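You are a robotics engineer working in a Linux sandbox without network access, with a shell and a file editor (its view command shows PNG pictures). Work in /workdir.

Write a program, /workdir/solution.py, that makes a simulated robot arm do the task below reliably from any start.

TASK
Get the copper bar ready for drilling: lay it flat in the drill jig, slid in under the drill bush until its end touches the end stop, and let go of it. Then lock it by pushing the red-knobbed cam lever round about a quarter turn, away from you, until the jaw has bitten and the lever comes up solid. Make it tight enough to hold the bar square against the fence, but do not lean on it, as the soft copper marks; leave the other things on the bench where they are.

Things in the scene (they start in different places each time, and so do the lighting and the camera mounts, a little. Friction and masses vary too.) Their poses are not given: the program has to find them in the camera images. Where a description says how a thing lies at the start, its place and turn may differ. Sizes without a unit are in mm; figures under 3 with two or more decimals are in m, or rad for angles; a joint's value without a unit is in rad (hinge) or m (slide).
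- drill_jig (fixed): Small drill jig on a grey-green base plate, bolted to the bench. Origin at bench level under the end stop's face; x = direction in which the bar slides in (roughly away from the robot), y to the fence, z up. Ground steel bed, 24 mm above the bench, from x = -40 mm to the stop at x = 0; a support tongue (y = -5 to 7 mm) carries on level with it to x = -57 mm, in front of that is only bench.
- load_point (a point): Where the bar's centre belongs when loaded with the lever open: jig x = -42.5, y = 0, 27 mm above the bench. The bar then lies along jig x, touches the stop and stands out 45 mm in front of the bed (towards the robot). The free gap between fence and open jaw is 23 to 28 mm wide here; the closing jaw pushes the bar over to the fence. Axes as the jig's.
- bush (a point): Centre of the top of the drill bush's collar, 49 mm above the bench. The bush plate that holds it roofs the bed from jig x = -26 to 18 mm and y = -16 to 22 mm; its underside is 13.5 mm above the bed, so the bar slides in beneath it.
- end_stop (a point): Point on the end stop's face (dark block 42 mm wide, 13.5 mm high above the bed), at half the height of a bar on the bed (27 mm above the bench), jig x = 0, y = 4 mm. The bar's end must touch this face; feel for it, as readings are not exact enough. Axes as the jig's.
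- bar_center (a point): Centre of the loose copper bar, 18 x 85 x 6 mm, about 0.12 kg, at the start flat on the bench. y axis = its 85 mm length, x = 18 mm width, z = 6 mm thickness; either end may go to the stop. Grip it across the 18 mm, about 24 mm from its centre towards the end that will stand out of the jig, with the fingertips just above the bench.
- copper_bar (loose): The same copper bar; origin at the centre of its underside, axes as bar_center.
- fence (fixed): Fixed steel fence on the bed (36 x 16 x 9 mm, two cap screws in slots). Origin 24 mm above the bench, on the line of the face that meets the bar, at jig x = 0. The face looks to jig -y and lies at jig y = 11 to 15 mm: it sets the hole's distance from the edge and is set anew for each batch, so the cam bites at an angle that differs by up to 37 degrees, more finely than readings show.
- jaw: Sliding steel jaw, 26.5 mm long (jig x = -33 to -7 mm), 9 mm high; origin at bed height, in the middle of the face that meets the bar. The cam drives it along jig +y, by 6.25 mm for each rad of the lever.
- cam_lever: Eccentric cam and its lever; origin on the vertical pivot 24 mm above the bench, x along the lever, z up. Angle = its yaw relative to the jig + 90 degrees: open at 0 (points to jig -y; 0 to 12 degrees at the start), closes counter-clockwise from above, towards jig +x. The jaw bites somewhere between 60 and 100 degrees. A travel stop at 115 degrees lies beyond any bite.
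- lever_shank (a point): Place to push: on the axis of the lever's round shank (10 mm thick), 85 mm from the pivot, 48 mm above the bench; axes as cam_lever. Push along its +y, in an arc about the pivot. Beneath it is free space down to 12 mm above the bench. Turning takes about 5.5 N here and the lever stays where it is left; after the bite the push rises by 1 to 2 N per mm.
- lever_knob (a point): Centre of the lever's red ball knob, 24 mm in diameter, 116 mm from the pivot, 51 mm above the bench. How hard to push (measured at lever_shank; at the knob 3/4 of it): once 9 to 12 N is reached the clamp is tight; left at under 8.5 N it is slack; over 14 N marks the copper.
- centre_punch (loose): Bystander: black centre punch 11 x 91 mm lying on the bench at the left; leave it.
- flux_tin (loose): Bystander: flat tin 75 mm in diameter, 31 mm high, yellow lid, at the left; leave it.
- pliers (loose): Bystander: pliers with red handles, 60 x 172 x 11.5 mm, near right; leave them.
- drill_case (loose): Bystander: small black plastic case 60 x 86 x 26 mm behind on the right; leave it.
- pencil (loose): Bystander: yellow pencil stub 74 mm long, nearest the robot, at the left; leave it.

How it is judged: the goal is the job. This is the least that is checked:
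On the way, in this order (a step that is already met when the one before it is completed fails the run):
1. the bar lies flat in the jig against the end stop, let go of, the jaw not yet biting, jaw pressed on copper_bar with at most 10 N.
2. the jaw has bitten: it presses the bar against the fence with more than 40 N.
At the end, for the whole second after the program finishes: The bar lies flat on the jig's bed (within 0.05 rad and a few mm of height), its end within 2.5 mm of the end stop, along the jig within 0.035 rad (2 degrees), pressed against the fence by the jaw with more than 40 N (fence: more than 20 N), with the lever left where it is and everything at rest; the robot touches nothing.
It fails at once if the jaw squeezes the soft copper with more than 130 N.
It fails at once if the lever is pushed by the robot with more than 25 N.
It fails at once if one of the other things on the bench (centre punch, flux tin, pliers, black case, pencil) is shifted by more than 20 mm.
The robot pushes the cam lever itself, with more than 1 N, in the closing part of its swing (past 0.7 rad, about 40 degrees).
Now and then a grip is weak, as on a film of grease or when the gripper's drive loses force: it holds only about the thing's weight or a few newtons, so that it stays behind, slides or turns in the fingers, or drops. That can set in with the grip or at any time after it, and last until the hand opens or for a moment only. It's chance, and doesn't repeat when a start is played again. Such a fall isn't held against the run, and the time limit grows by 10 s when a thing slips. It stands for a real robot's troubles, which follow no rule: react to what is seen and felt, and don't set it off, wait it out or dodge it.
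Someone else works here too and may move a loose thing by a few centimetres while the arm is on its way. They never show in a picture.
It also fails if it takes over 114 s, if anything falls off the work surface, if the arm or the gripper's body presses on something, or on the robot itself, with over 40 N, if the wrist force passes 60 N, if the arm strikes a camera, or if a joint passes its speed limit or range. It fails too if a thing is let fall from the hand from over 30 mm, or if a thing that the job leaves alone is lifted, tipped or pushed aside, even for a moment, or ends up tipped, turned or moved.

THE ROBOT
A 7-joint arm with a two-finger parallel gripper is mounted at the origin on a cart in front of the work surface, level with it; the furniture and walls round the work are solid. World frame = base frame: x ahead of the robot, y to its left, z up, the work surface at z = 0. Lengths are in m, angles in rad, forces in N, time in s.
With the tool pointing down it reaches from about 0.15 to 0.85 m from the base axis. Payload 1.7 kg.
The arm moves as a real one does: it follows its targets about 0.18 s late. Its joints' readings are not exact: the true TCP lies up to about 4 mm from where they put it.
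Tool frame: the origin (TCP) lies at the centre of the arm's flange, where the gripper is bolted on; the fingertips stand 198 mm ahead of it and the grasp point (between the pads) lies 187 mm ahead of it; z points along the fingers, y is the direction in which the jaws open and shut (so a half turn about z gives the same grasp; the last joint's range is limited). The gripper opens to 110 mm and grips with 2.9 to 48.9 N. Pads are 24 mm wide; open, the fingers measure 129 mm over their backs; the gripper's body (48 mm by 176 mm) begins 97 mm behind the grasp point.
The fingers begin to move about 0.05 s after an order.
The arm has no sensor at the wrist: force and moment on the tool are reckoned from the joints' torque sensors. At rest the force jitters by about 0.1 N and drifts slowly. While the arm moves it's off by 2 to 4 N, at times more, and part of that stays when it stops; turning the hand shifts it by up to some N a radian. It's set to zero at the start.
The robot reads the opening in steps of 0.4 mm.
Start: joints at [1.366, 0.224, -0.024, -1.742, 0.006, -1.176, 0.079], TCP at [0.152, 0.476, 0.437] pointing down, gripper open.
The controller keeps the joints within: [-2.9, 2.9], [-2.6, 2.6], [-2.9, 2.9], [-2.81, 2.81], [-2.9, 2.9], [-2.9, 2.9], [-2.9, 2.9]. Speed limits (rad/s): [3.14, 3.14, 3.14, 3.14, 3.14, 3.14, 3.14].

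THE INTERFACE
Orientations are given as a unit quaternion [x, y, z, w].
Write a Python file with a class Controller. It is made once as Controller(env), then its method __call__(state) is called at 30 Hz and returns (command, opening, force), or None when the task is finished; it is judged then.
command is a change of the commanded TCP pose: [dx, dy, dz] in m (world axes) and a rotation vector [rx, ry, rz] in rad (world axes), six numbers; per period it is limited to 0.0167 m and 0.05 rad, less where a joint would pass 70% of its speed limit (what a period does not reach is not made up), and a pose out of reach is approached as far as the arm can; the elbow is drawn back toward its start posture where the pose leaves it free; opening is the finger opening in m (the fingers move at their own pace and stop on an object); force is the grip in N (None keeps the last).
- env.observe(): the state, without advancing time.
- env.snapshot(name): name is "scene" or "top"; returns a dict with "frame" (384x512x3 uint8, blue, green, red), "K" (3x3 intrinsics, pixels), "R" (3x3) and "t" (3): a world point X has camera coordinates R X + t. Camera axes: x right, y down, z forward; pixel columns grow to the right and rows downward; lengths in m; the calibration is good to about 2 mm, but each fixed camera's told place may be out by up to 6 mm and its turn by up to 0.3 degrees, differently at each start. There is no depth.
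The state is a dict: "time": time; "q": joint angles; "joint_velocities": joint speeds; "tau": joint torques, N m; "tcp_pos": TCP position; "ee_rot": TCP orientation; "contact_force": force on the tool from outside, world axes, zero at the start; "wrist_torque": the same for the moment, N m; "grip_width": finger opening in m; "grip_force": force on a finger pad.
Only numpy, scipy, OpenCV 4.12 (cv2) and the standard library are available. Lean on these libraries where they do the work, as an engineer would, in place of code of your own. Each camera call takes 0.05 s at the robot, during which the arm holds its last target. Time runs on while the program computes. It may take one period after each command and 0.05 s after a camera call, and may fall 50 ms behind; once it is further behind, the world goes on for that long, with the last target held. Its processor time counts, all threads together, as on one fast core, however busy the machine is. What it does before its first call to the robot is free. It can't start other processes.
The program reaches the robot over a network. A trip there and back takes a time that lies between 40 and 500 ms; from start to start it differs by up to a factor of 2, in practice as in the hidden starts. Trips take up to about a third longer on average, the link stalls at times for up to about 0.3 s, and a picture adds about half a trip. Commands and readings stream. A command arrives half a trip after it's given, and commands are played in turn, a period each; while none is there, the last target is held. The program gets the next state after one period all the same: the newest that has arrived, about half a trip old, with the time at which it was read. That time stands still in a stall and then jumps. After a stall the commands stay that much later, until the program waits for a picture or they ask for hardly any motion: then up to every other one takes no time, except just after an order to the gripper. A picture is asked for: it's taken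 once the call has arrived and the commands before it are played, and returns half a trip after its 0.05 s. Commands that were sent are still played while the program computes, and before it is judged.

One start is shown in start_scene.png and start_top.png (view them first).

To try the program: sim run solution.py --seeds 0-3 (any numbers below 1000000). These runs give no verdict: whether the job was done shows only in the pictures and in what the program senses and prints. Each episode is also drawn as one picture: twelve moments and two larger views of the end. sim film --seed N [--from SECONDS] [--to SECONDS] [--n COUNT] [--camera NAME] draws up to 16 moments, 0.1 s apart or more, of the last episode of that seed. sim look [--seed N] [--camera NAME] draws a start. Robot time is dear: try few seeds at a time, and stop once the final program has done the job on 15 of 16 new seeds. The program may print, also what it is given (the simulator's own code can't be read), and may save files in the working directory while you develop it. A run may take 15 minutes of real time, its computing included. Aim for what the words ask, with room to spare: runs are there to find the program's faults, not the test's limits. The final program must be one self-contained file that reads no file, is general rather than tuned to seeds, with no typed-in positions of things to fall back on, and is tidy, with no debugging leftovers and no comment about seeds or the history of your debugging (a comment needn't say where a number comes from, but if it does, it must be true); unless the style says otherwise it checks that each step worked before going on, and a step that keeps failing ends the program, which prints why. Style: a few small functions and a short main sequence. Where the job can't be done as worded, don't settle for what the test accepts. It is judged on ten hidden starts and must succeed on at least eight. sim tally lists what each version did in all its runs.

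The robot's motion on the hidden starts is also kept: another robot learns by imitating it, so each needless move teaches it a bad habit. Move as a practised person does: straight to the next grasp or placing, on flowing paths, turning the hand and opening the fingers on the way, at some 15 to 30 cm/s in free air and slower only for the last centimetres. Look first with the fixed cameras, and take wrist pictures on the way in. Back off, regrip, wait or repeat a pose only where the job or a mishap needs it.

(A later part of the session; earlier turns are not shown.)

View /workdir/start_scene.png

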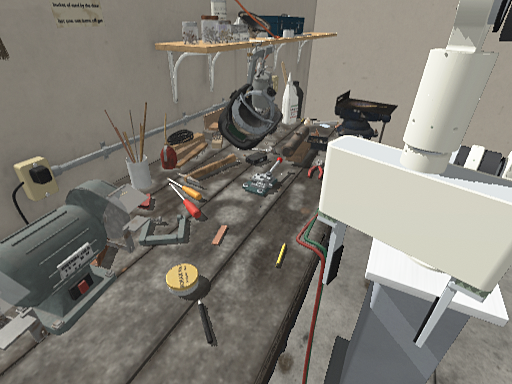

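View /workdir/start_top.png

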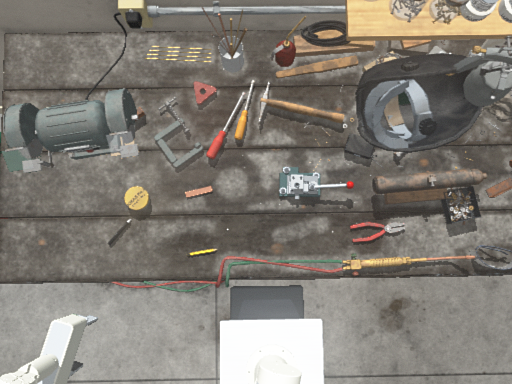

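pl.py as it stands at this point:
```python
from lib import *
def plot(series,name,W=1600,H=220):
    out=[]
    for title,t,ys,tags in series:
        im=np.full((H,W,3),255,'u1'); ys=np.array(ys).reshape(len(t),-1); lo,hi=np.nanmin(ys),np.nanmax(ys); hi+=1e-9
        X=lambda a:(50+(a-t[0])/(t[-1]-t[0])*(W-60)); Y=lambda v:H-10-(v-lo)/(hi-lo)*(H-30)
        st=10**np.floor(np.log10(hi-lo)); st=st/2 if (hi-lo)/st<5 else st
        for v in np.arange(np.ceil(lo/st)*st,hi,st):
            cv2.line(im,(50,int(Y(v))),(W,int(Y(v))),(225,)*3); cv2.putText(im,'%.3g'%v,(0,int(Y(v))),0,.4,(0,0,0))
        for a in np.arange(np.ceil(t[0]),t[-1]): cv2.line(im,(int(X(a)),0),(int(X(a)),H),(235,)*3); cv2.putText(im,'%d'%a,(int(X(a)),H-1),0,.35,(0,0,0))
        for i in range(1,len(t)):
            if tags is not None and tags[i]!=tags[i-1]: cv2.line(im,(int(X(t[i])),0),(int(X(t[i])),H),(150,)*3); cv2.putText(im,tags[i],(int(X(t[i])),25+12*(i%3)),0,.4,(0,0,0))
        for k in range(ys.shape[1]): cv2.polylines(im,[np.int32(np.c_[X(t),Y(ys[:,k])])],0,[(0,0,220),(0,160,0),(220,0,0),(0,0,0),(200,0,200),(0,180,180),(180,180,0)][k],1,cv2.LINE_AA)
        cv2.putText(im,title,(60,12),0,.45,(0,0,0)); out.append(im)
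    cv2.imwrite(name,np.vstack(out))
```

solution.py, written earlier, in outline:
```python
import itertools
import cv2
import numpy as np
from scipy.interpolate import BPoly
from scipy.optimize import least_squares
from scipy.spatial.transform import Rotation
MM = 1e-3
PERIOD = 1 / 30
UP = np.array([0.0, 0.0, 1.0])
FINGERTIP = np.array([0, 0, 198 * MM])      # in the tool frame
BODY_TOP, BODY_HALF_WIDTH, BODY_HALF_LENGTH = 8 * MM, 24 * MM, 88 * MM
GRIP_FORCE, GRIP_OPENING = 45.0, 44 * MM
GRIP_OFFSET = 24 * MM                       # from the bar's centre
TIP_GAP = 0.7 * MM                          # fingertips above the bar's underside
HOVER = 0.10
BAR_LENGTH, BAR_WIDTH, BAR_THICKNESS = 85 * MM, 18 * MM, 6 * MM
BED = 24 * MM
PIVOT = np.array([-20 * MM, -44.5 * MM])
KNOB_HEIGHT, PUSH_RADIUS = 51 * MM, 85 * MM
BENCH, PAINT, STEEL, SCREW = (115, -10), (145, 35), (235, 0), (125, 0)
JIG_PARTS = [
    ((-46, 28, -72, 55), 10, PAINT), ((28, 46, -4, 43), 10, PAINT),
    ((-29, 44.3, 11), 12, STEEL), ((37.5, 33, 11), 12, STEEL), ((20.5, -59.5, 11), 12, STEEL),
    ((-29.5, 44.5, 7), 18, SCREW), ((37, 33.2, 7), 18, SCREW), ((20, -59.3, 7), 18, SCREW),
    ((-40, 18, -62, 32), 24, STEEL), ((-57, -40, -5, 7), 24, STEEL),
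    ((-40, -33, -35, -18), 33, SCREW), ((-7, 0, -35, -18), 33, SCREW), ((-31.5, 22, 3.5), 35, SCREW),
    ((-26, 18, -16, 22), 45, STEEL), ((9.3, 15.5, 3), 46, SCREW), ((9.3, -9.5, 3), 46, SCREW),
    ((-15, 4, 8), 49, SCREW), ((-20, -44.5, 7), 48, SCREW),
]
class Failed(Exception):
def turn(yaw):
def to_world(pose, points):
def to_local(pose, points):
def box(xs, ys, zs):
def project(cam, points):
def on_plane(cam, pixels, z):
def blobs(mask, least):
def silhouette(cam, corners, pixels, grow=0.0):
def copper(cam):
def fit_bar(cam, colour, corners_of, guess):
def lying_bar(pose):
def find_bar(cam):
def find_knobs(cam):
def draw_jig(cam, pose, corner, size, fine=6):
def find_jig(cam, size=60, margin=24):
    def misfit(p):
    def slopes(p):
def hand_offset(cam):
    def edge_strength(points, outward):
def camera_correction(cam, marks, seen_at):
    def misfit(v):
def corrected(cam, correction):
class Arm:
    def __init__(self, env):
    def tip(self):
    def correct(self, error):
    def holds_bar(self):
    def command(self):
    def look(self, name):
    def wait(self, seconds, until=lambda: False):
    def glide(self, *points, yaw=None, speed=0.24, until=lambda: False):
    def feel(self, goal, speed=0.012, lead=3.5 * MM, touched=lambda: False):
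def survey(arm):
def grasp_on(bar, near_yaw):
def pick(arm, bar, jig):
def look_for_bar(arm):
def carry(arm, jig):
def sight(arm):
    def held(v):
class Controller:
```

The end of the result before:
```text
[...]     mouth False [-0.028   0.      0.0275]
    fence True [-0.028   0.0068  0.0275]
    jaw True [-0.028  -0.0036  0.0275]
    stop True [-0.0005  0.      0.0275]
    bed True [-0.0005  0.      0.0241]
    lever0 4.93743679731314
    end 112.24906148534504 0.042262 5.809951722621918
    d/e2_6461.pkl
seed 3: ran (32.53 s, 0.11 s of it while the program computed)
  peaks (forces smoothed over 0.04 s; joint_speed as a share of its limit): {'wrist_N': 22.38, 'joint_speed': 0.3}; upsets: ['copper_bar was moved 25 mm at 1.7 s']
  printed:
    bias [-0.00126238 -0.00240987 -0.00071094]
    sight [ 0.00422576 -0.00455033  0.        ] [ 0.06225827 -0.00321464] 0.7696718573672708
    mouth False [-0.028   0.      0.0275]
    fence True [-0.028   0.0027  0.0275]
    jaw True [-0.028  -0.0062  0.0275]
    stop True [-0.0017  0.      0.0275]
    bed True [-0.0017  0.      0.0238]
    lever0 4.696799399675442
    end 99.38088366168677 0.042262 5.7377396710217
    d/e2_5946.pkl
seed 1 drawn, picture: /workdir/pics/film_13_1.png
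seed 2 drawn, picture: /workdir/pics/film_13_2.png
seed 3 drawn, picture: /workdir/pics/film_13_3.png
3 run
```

```bash
cd /workdir; cat > t6.py <<'E'
from pl import *
import sys
E=load(sys.argv[1]); S=[]; t0=float(sys.argv[2]); t1=float(sys.argv[3])
for e in E:
    L=[l for l in e['log'] if t0<l['time']<t1]; t=np.array([l['time'] for l in L]); tg=[l['tag'] for l in L]
    F=np.array([l['contact_force'] for l in L]); y=np.array([l['yaw'] for l in L])
    Fl=np.c_[F[:,0]*np.cos(y)+F[:,1]*np.sin(y),-F[:,0]*np.sin(y)+F[:,1]*np.cos(y),F[:,2]]
    S+=[('F tool',t,Fl,tg),('grip f, width/4',t,[(min(l['grip_force'],12),min(l['grip_width']*250,12)) for l in L],tg)]
plot(S,'pics/a.png',H=280 if len(E)<4 else 1700//len(S))
E
python t6.py 'd/e2*' 7 33
```

View /workdir/pics/a.png

View /workdir/pics/film_13_2.png

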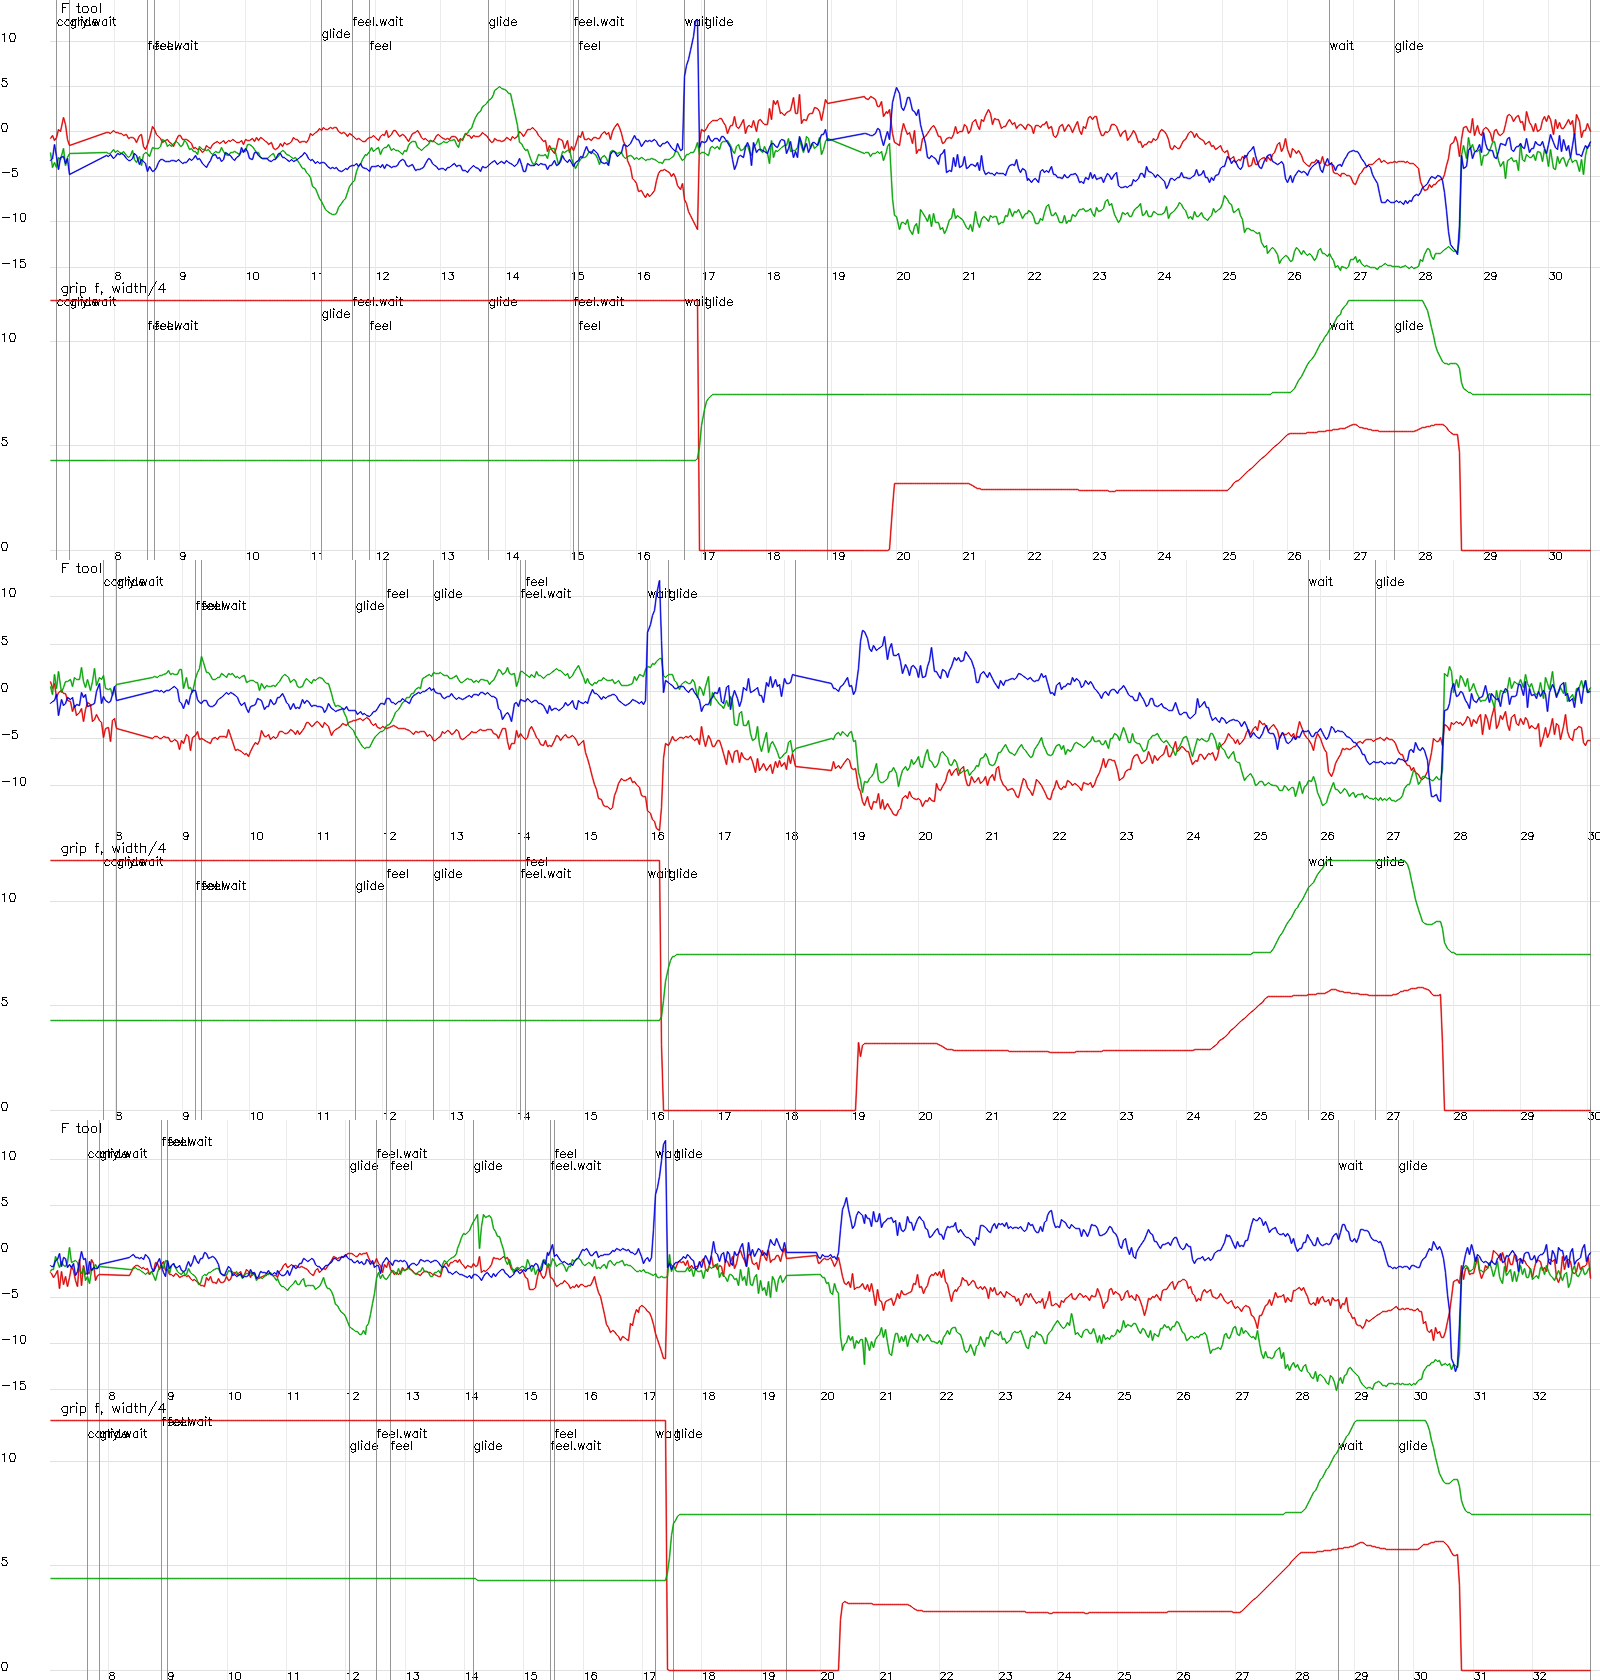

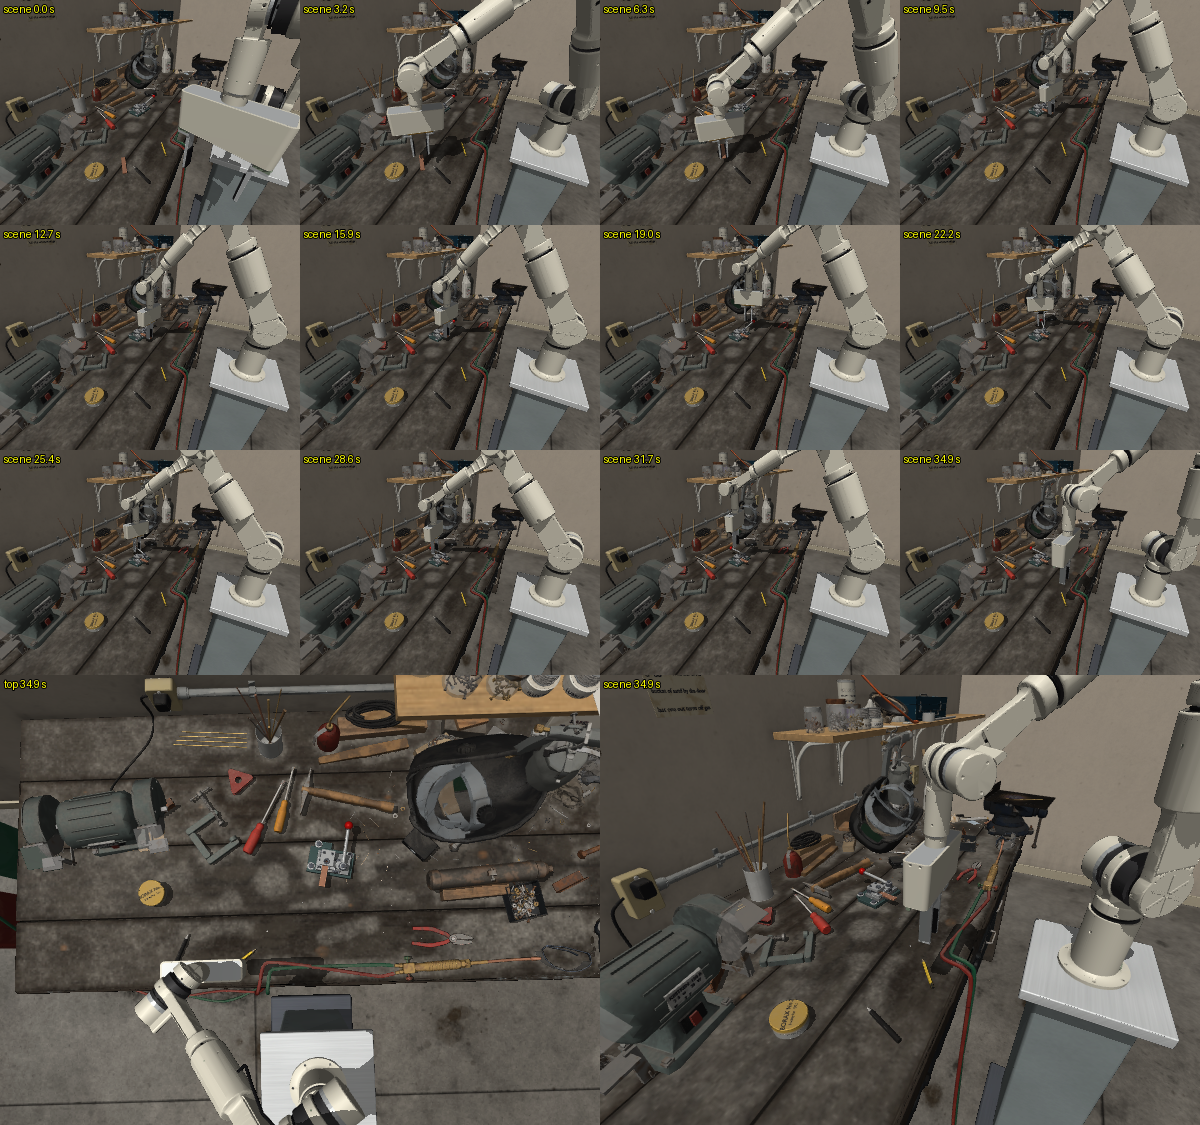

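```bash
cd /workdir; cat > t7.py <<'E'
from pl import *
import solution as S,sys
from scipy.spatial.transform import Rotation as Ro
SS=[];ims=[]
for e in load('d/e2*'):
    jig=e['jig']; L=e['log']; t=np.array([l['time'] for l in L]); tip=S.to_local(jig,np.array([l['tip'] for l in L])); cmd=S.to_local(jig,np.array([l['cmd'] for l in L]))
    F=S.turn(-jig[2]).apply([l['contact_force'] for l in L]); m=(t>9)&(t<17)
    SS.append(('y tip, cmd, Fy',t[m],np.c_[np.clip(tip[m,1]*1e3,-10,10),np.clip(cmd[m,1]*1e3,-10,10),F[m,1]],None))
    m=t>19; A=lambda p:np.degrees(np.arctan2(p[:,0]+.02,-(p[:,1]+.0445)))
    gf=np.array([l['grip_force'] for l in L])
    print([(round(a,1),round(b,1),round(c,2)) for a,b,c in zip(A(tip[m]),A(cmd[m]),gf[m]) if a>70 and c>2.9][:60:4])
    top=e['pics'][-1]; k=S.find_knobs(top); k0=S.to_local(jig,e['knob']); k1=S.to_local(jig,k[0]); print(k0,k1,A(k1[None]),np.hypot(*(k1[:2]-S.PIVOT)))
    ims.append(np.uint8(np.clip(rect(top,jig,.03,(-.1,.12),(-.08,.07),.0004),0,255)))
    for p in e['pics'][-4:-2]:
        u=proj(p,np.r_[jig[:2],.03]).astype(int); ims.append(cv2.resize(p['frame'][u[1]-35:u[1]+20,u[0]-25:u[0]+35],None,fx=10,fy=10,interpolation=0))
plot(SS,'pics/a.png',H=350)
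ims=[i[:550] for i in ims]
cv2.imwrite('pics/b.png',np.vstack([np.hstack(ims[i:i+3]) for i in (0,3,6)]))
E
python t7.py
```

View /workdir/pics/a.png

View /workdir/pics/b.png

```text
[(np.float64(83.2), np.float64(90.4), np.float64(2.95)), (np.float64(83.9), np.float64(91.5), np.float64(3.36)), (np.float64(84.5), np.float64(92.5), np.float64(3.72)), (np.float64(85.0), np.float64(93.6), np.float64(4.09)), (np.float64(85.6), np.float64(94.7), np.float64(4.47)), (np.float64(86.2), np.float64(95.8), np.float64(4.86)), (np.float64(86.8), np.float64(96.9), np.float64(5.24)), (np.float64(87.4), np.float64(97.9), np.float64(5.57)), (np.float64(88.3), np.float64(99.0), np.float64(5.59)), (np.float64(89.4), np.float64(100.1), np.float64(5.62)), (np.float64(90.5), np.float64(101.2), np.float64(5.66)), (np.float64(91.5), np.float64(102.2), np.float64(5.71)), (np.float64(92.6), np.float64(102.5), np.float64(5.77)), (np.float64(93.6), np.float64(102.5), np.float64(5.83)), (np.float64(94.8), np.float64(102.5), np.float64(5.98))]
[-0.0106 -0.1593  0.051 ] [ 0.0948 -0.0625  0.051 ] [81.0773] 0.11624941976160424
[(np.float64(83.0), np.float64(90.5), np.float64(2.99)), (np.float64(83.7), np.float64(91.6), np.float64(3.41)), (np.float64(84.3), np.float64(92.7), np.float64(3.79)), (np.float64(84.8), np.float64(93.8), np.float64(4.19)), (np.float64(85.5), np.float64(94.8), np.float64(4.58)), (np.float64(86.1), np.float64(95.9), np.float64(4.98)), (np.float64(86.7), np.float64(97.0), np.float64(5.38)), (np.float64(87.5), np.float64(98.1), np.float64(5.44)), (np.float64(88.6), np.float64(99.1), np.float64(5.45)), (np.float64(89.7), np.float64(100.2), np.float64(5.47)), (np.float64(90.8), np.float64(101.3), np.float64(5.5)), (np.float64(91.9), np.float64(101.8), np.float64(5.54)), (np.float64(93.0), np.float64(101.8), np.float64(5.58)), (np.float64(94.1), np.float64(101.8), np.float64(5.71)), (np.float64(94.7), np.float64(101.8), np.float64(5.73))]
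[-0.0119 -0.1597  0.051 ] [ 0.0952 -0.0629  0.051 ] [80.9032] 0.11669136163714278
[(np.float64(95.0), np.float64(102.7), np.float64(2.92)), (np.float64(95.5), np.float64(103.8), np.float64(3.28)), (np.float64(96.1), np.float64(104.9), np.float64(3.64)), (np.float64(96.6), np.float64(105.9), np.float64(4.01)), (np.float64(97.2), np.float64(107.0), np.float64(4.39)), (np.float64(97.8), np.float64(108.1), np.float64(4.79)), (np.float64(98.4), np.float64(109.2), np.float64(5.18)), (np.float64(99.0), np.float64(110.3), np.float64(5.59)), (np.float64(99.9), np.float64(111.3), np.float64(5.63)), (np.float64(100.8), np.float64(112.4), np.float64(5.66)), (np.float64(101.8), np.float64(113.5), np.float64(5.7)), (np.float64(102.9), np.float64(114.6), np.float64(5.75)), (np.float64(103.9), np.float64(115.4), np.float64(5.81)), (np.float64(104.9), np.float64(115.4), np.float64(5.88)), (np.float64(106.0), np.float64(115.4), np.float64(5.96))]
[-0.01   -0.1598  0.051 ] [ 0.0972 -0.0398  0.051 ] [92.3132] 0.11729514335428867
```

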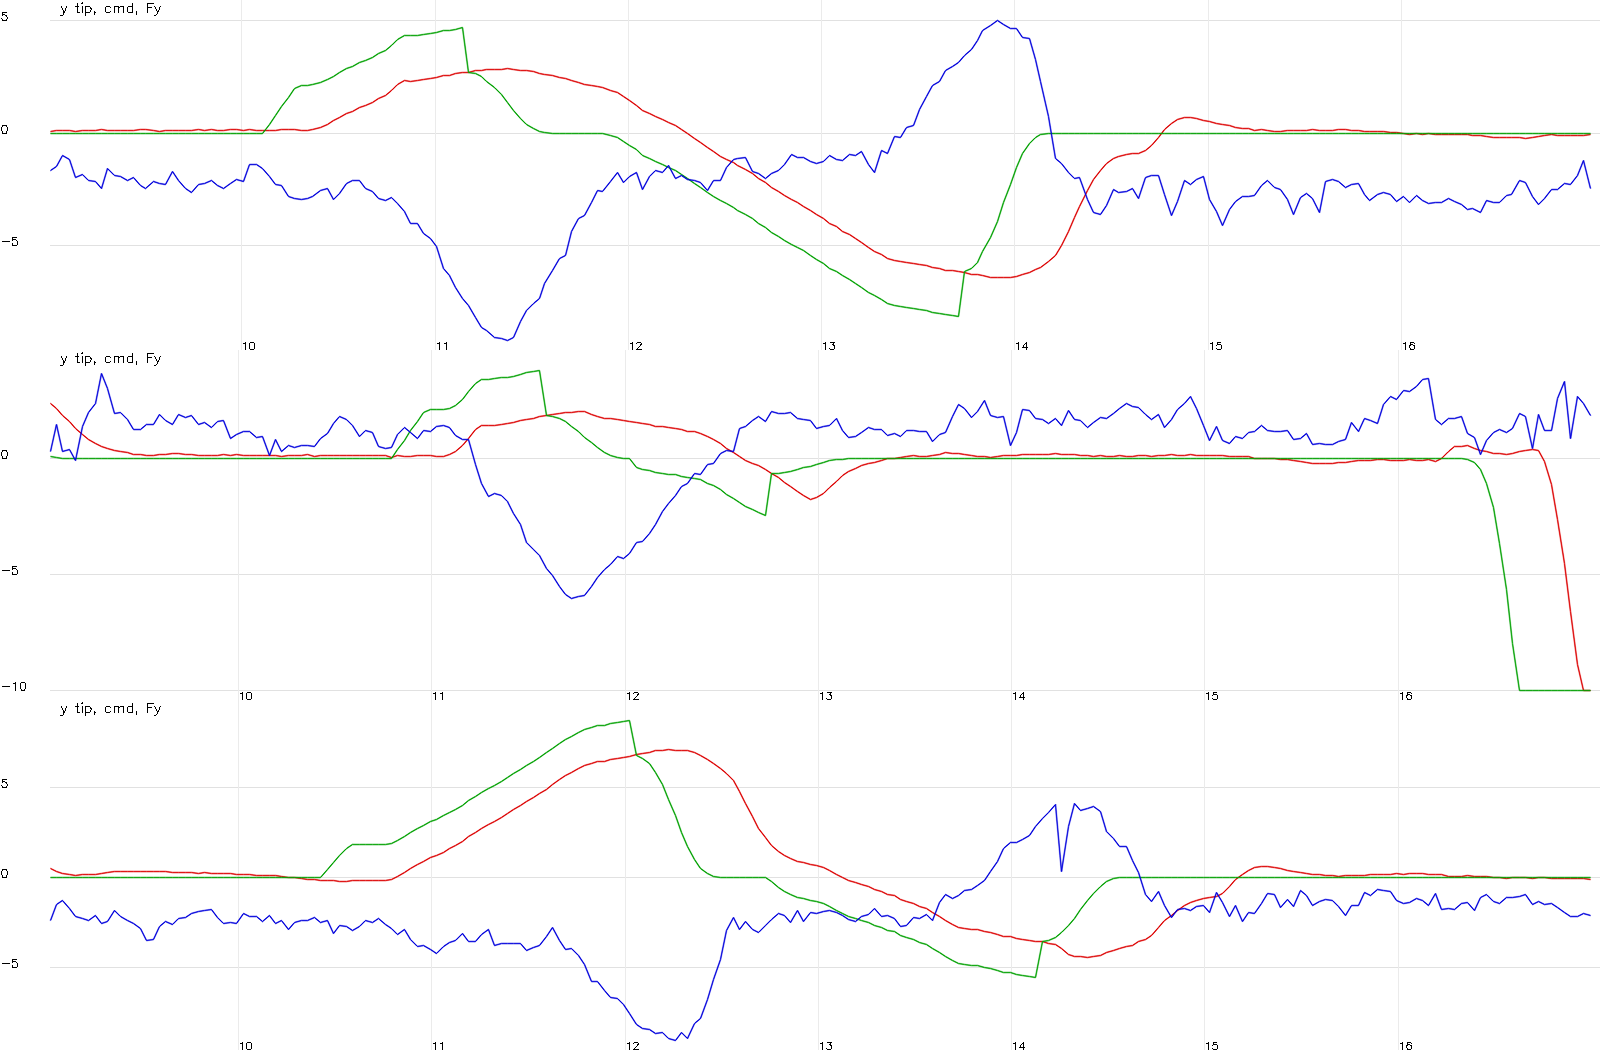

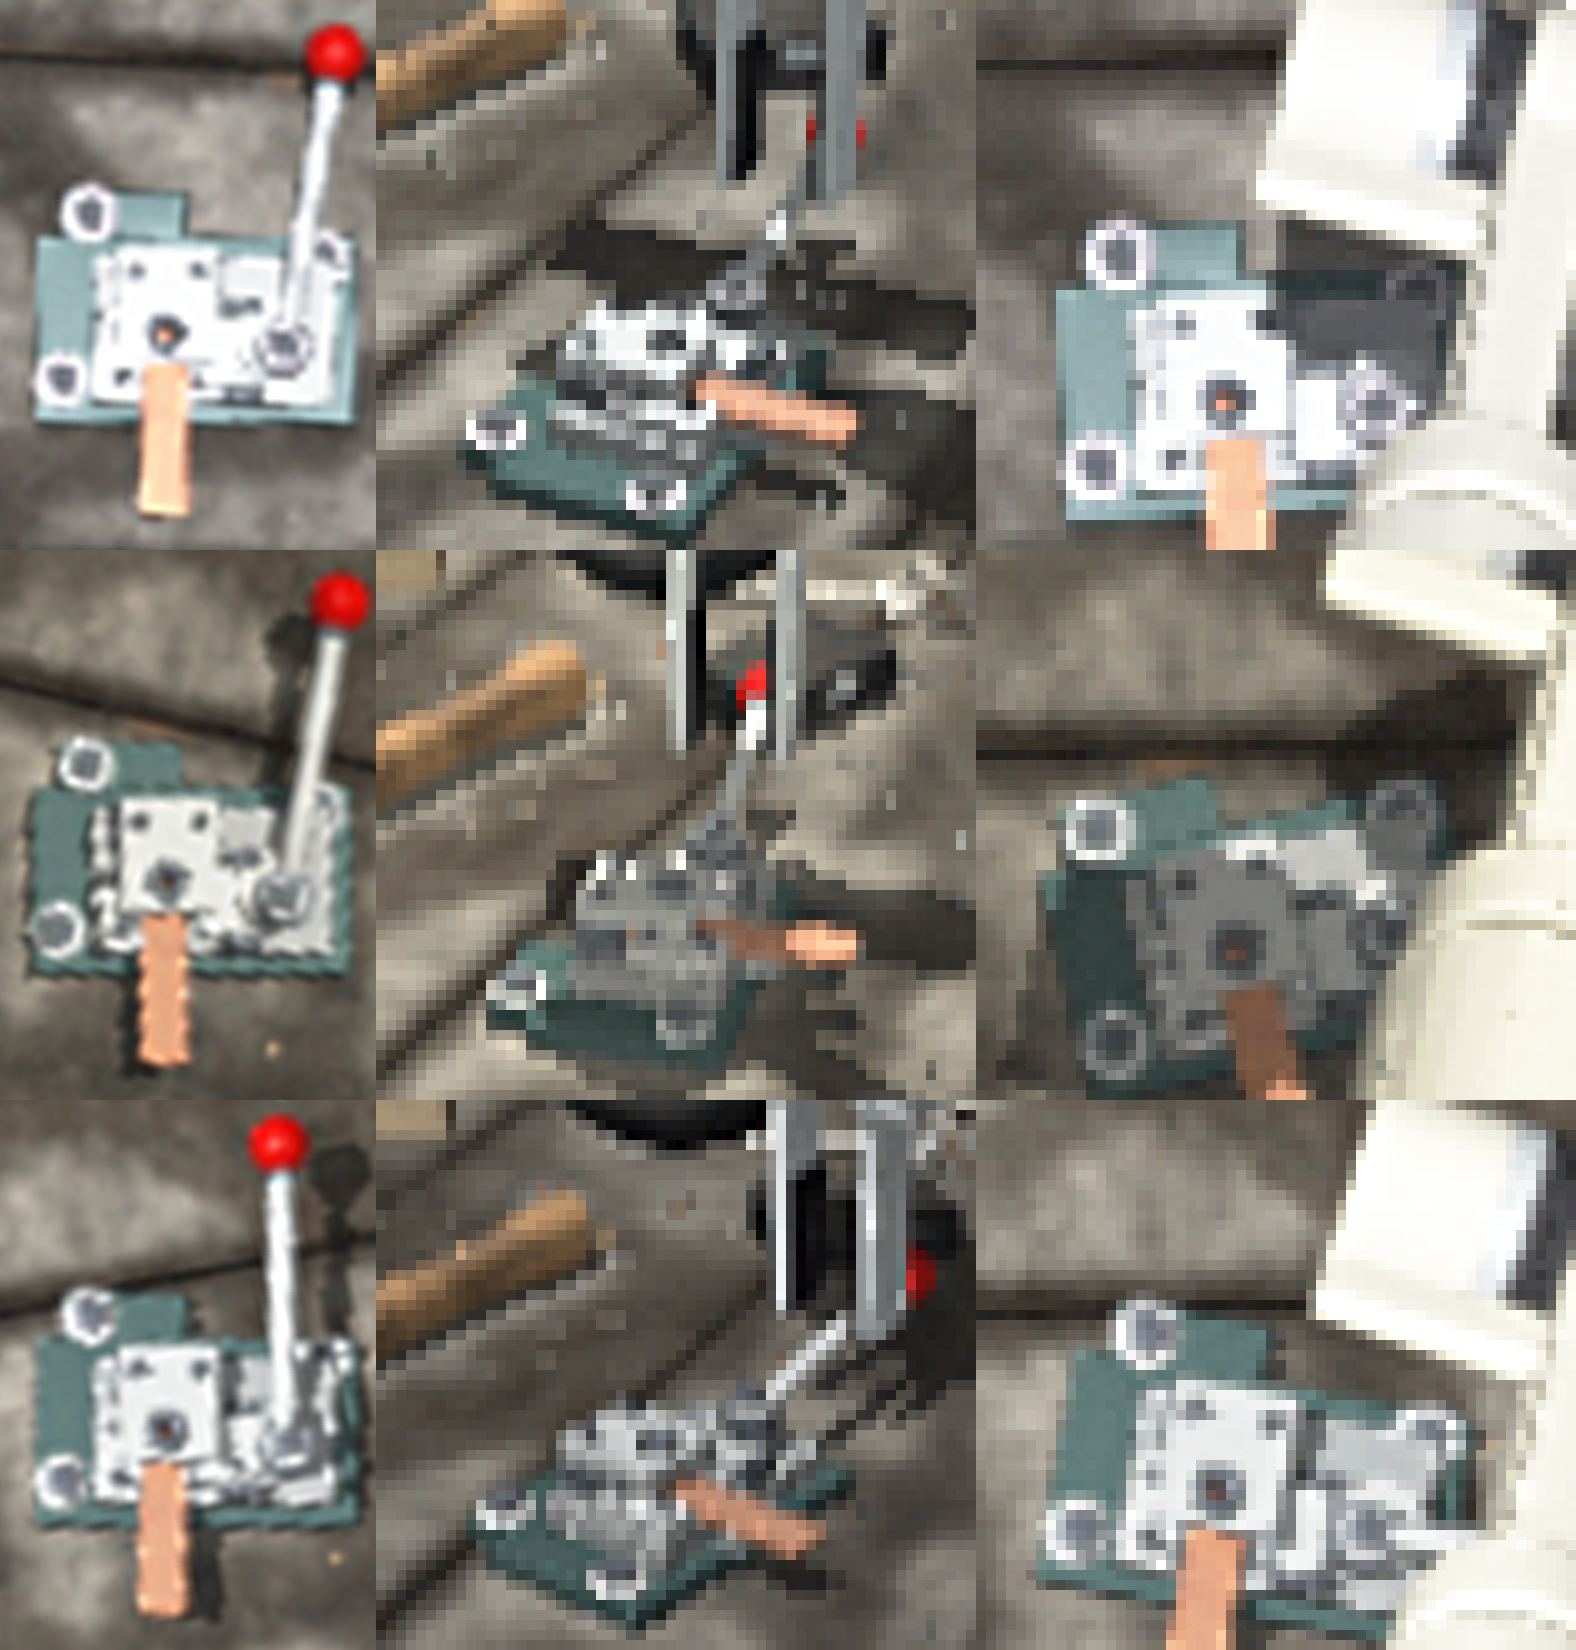

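```bash
cd /workdir; cat > t8.py <<'E'
from pl import *
import solution as S,sys
r=[];r2=[]
for e in load(sys.argv[1]):
    P=[p for p in e['pics'] if p['tag']=='sight'][:2]; c=P[1]; R=c['tool']; off=S.hand_offset(c)
    x,y=np.meshgrid(np.arange(.045,-.045,-.0002),np.arange(-.01,.11,.0002),indexing='ij')
    X=c['tcp']+off+np.stack([x,y,0*x+.008],-1)@R.as_matrix().T
    uv=proj(c,X).astype('f4'); im=cv2.remap(c['frame'],uv[...,0],uv[...,1],0)
    print(im[180:270,440:540:5,0].mean(0).round(), c['tcp'], 1e3*(P[0]['tcp']-c['tcp']),1e3*(c['tcp']+R.apply(S.FINGERTIP)-c['target']), np.degrees(R.as_euler('xyz')),e['jig'])
    cv2.rectangle(im,(0,105),(490,345),(0,0,255)); r.append(im)
    p=P[0]; u=proj(p,p['target']+[.02,0,.01]).astype(int); o=u-[25,25]
    im=cv2.resize(p['frame'][o[1]:o[1]+45,o[0]:o[0]+50],None,fx=12,fy=12,interpolation=0)
    for h in p['hiding']: cv2.polylines(im,[cv2.convexHull(np.int32((proj(p,h+off)-o+.5)*12))],1,(0,255,0))
    r2.append(im)
cv2.imwrite('pics/b.png',np.vstack([np.hstack(r),np.hstack(r2)]))
E
python t8.py 'd/e2*'
```

View /workdir/pics/b.png

```text
[255. 255. 255. 255. 255. 255. 255. 255. 214. 198. 158.  67.  66.  56.  52.  52.  58.  60.  61.  61.] [0.4663 0.0091 0.2265] [-0.3154  0.5638  0.5868] [0.2365 0.5128 0.4941] [-179.9907   -0.0602    2.7811] [0.5946 0.0148 0.048 ]
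[252. 252. 252. 253. 253. 254. 255. 253. 245. 216. 170. 141. 109.  91.  84.  83.  83.  84.  85.  84.] [ 0.5095 -0.063   0.2262] [-0.0024  0.3118  0.1521] [0.1941 0.2855 0.1657] [-179.9997   -0.0263   12.9603] [ 0.6346 -0.0345  0.2261]
[165. 165. 166. 167. 168. 168. 169. 169. 158. 137. 109.  86.  66.  49.  40.  39.  39.  40.  40.  40.] [ 0.5204 -0.0207  0.2265] [-0.3489  0.1728  0.6949] [0.2486 0.7876 0.5246] [179.9921  -0.052  -11.5412] [ 0.6461 -0.0475 -0.2034]
```

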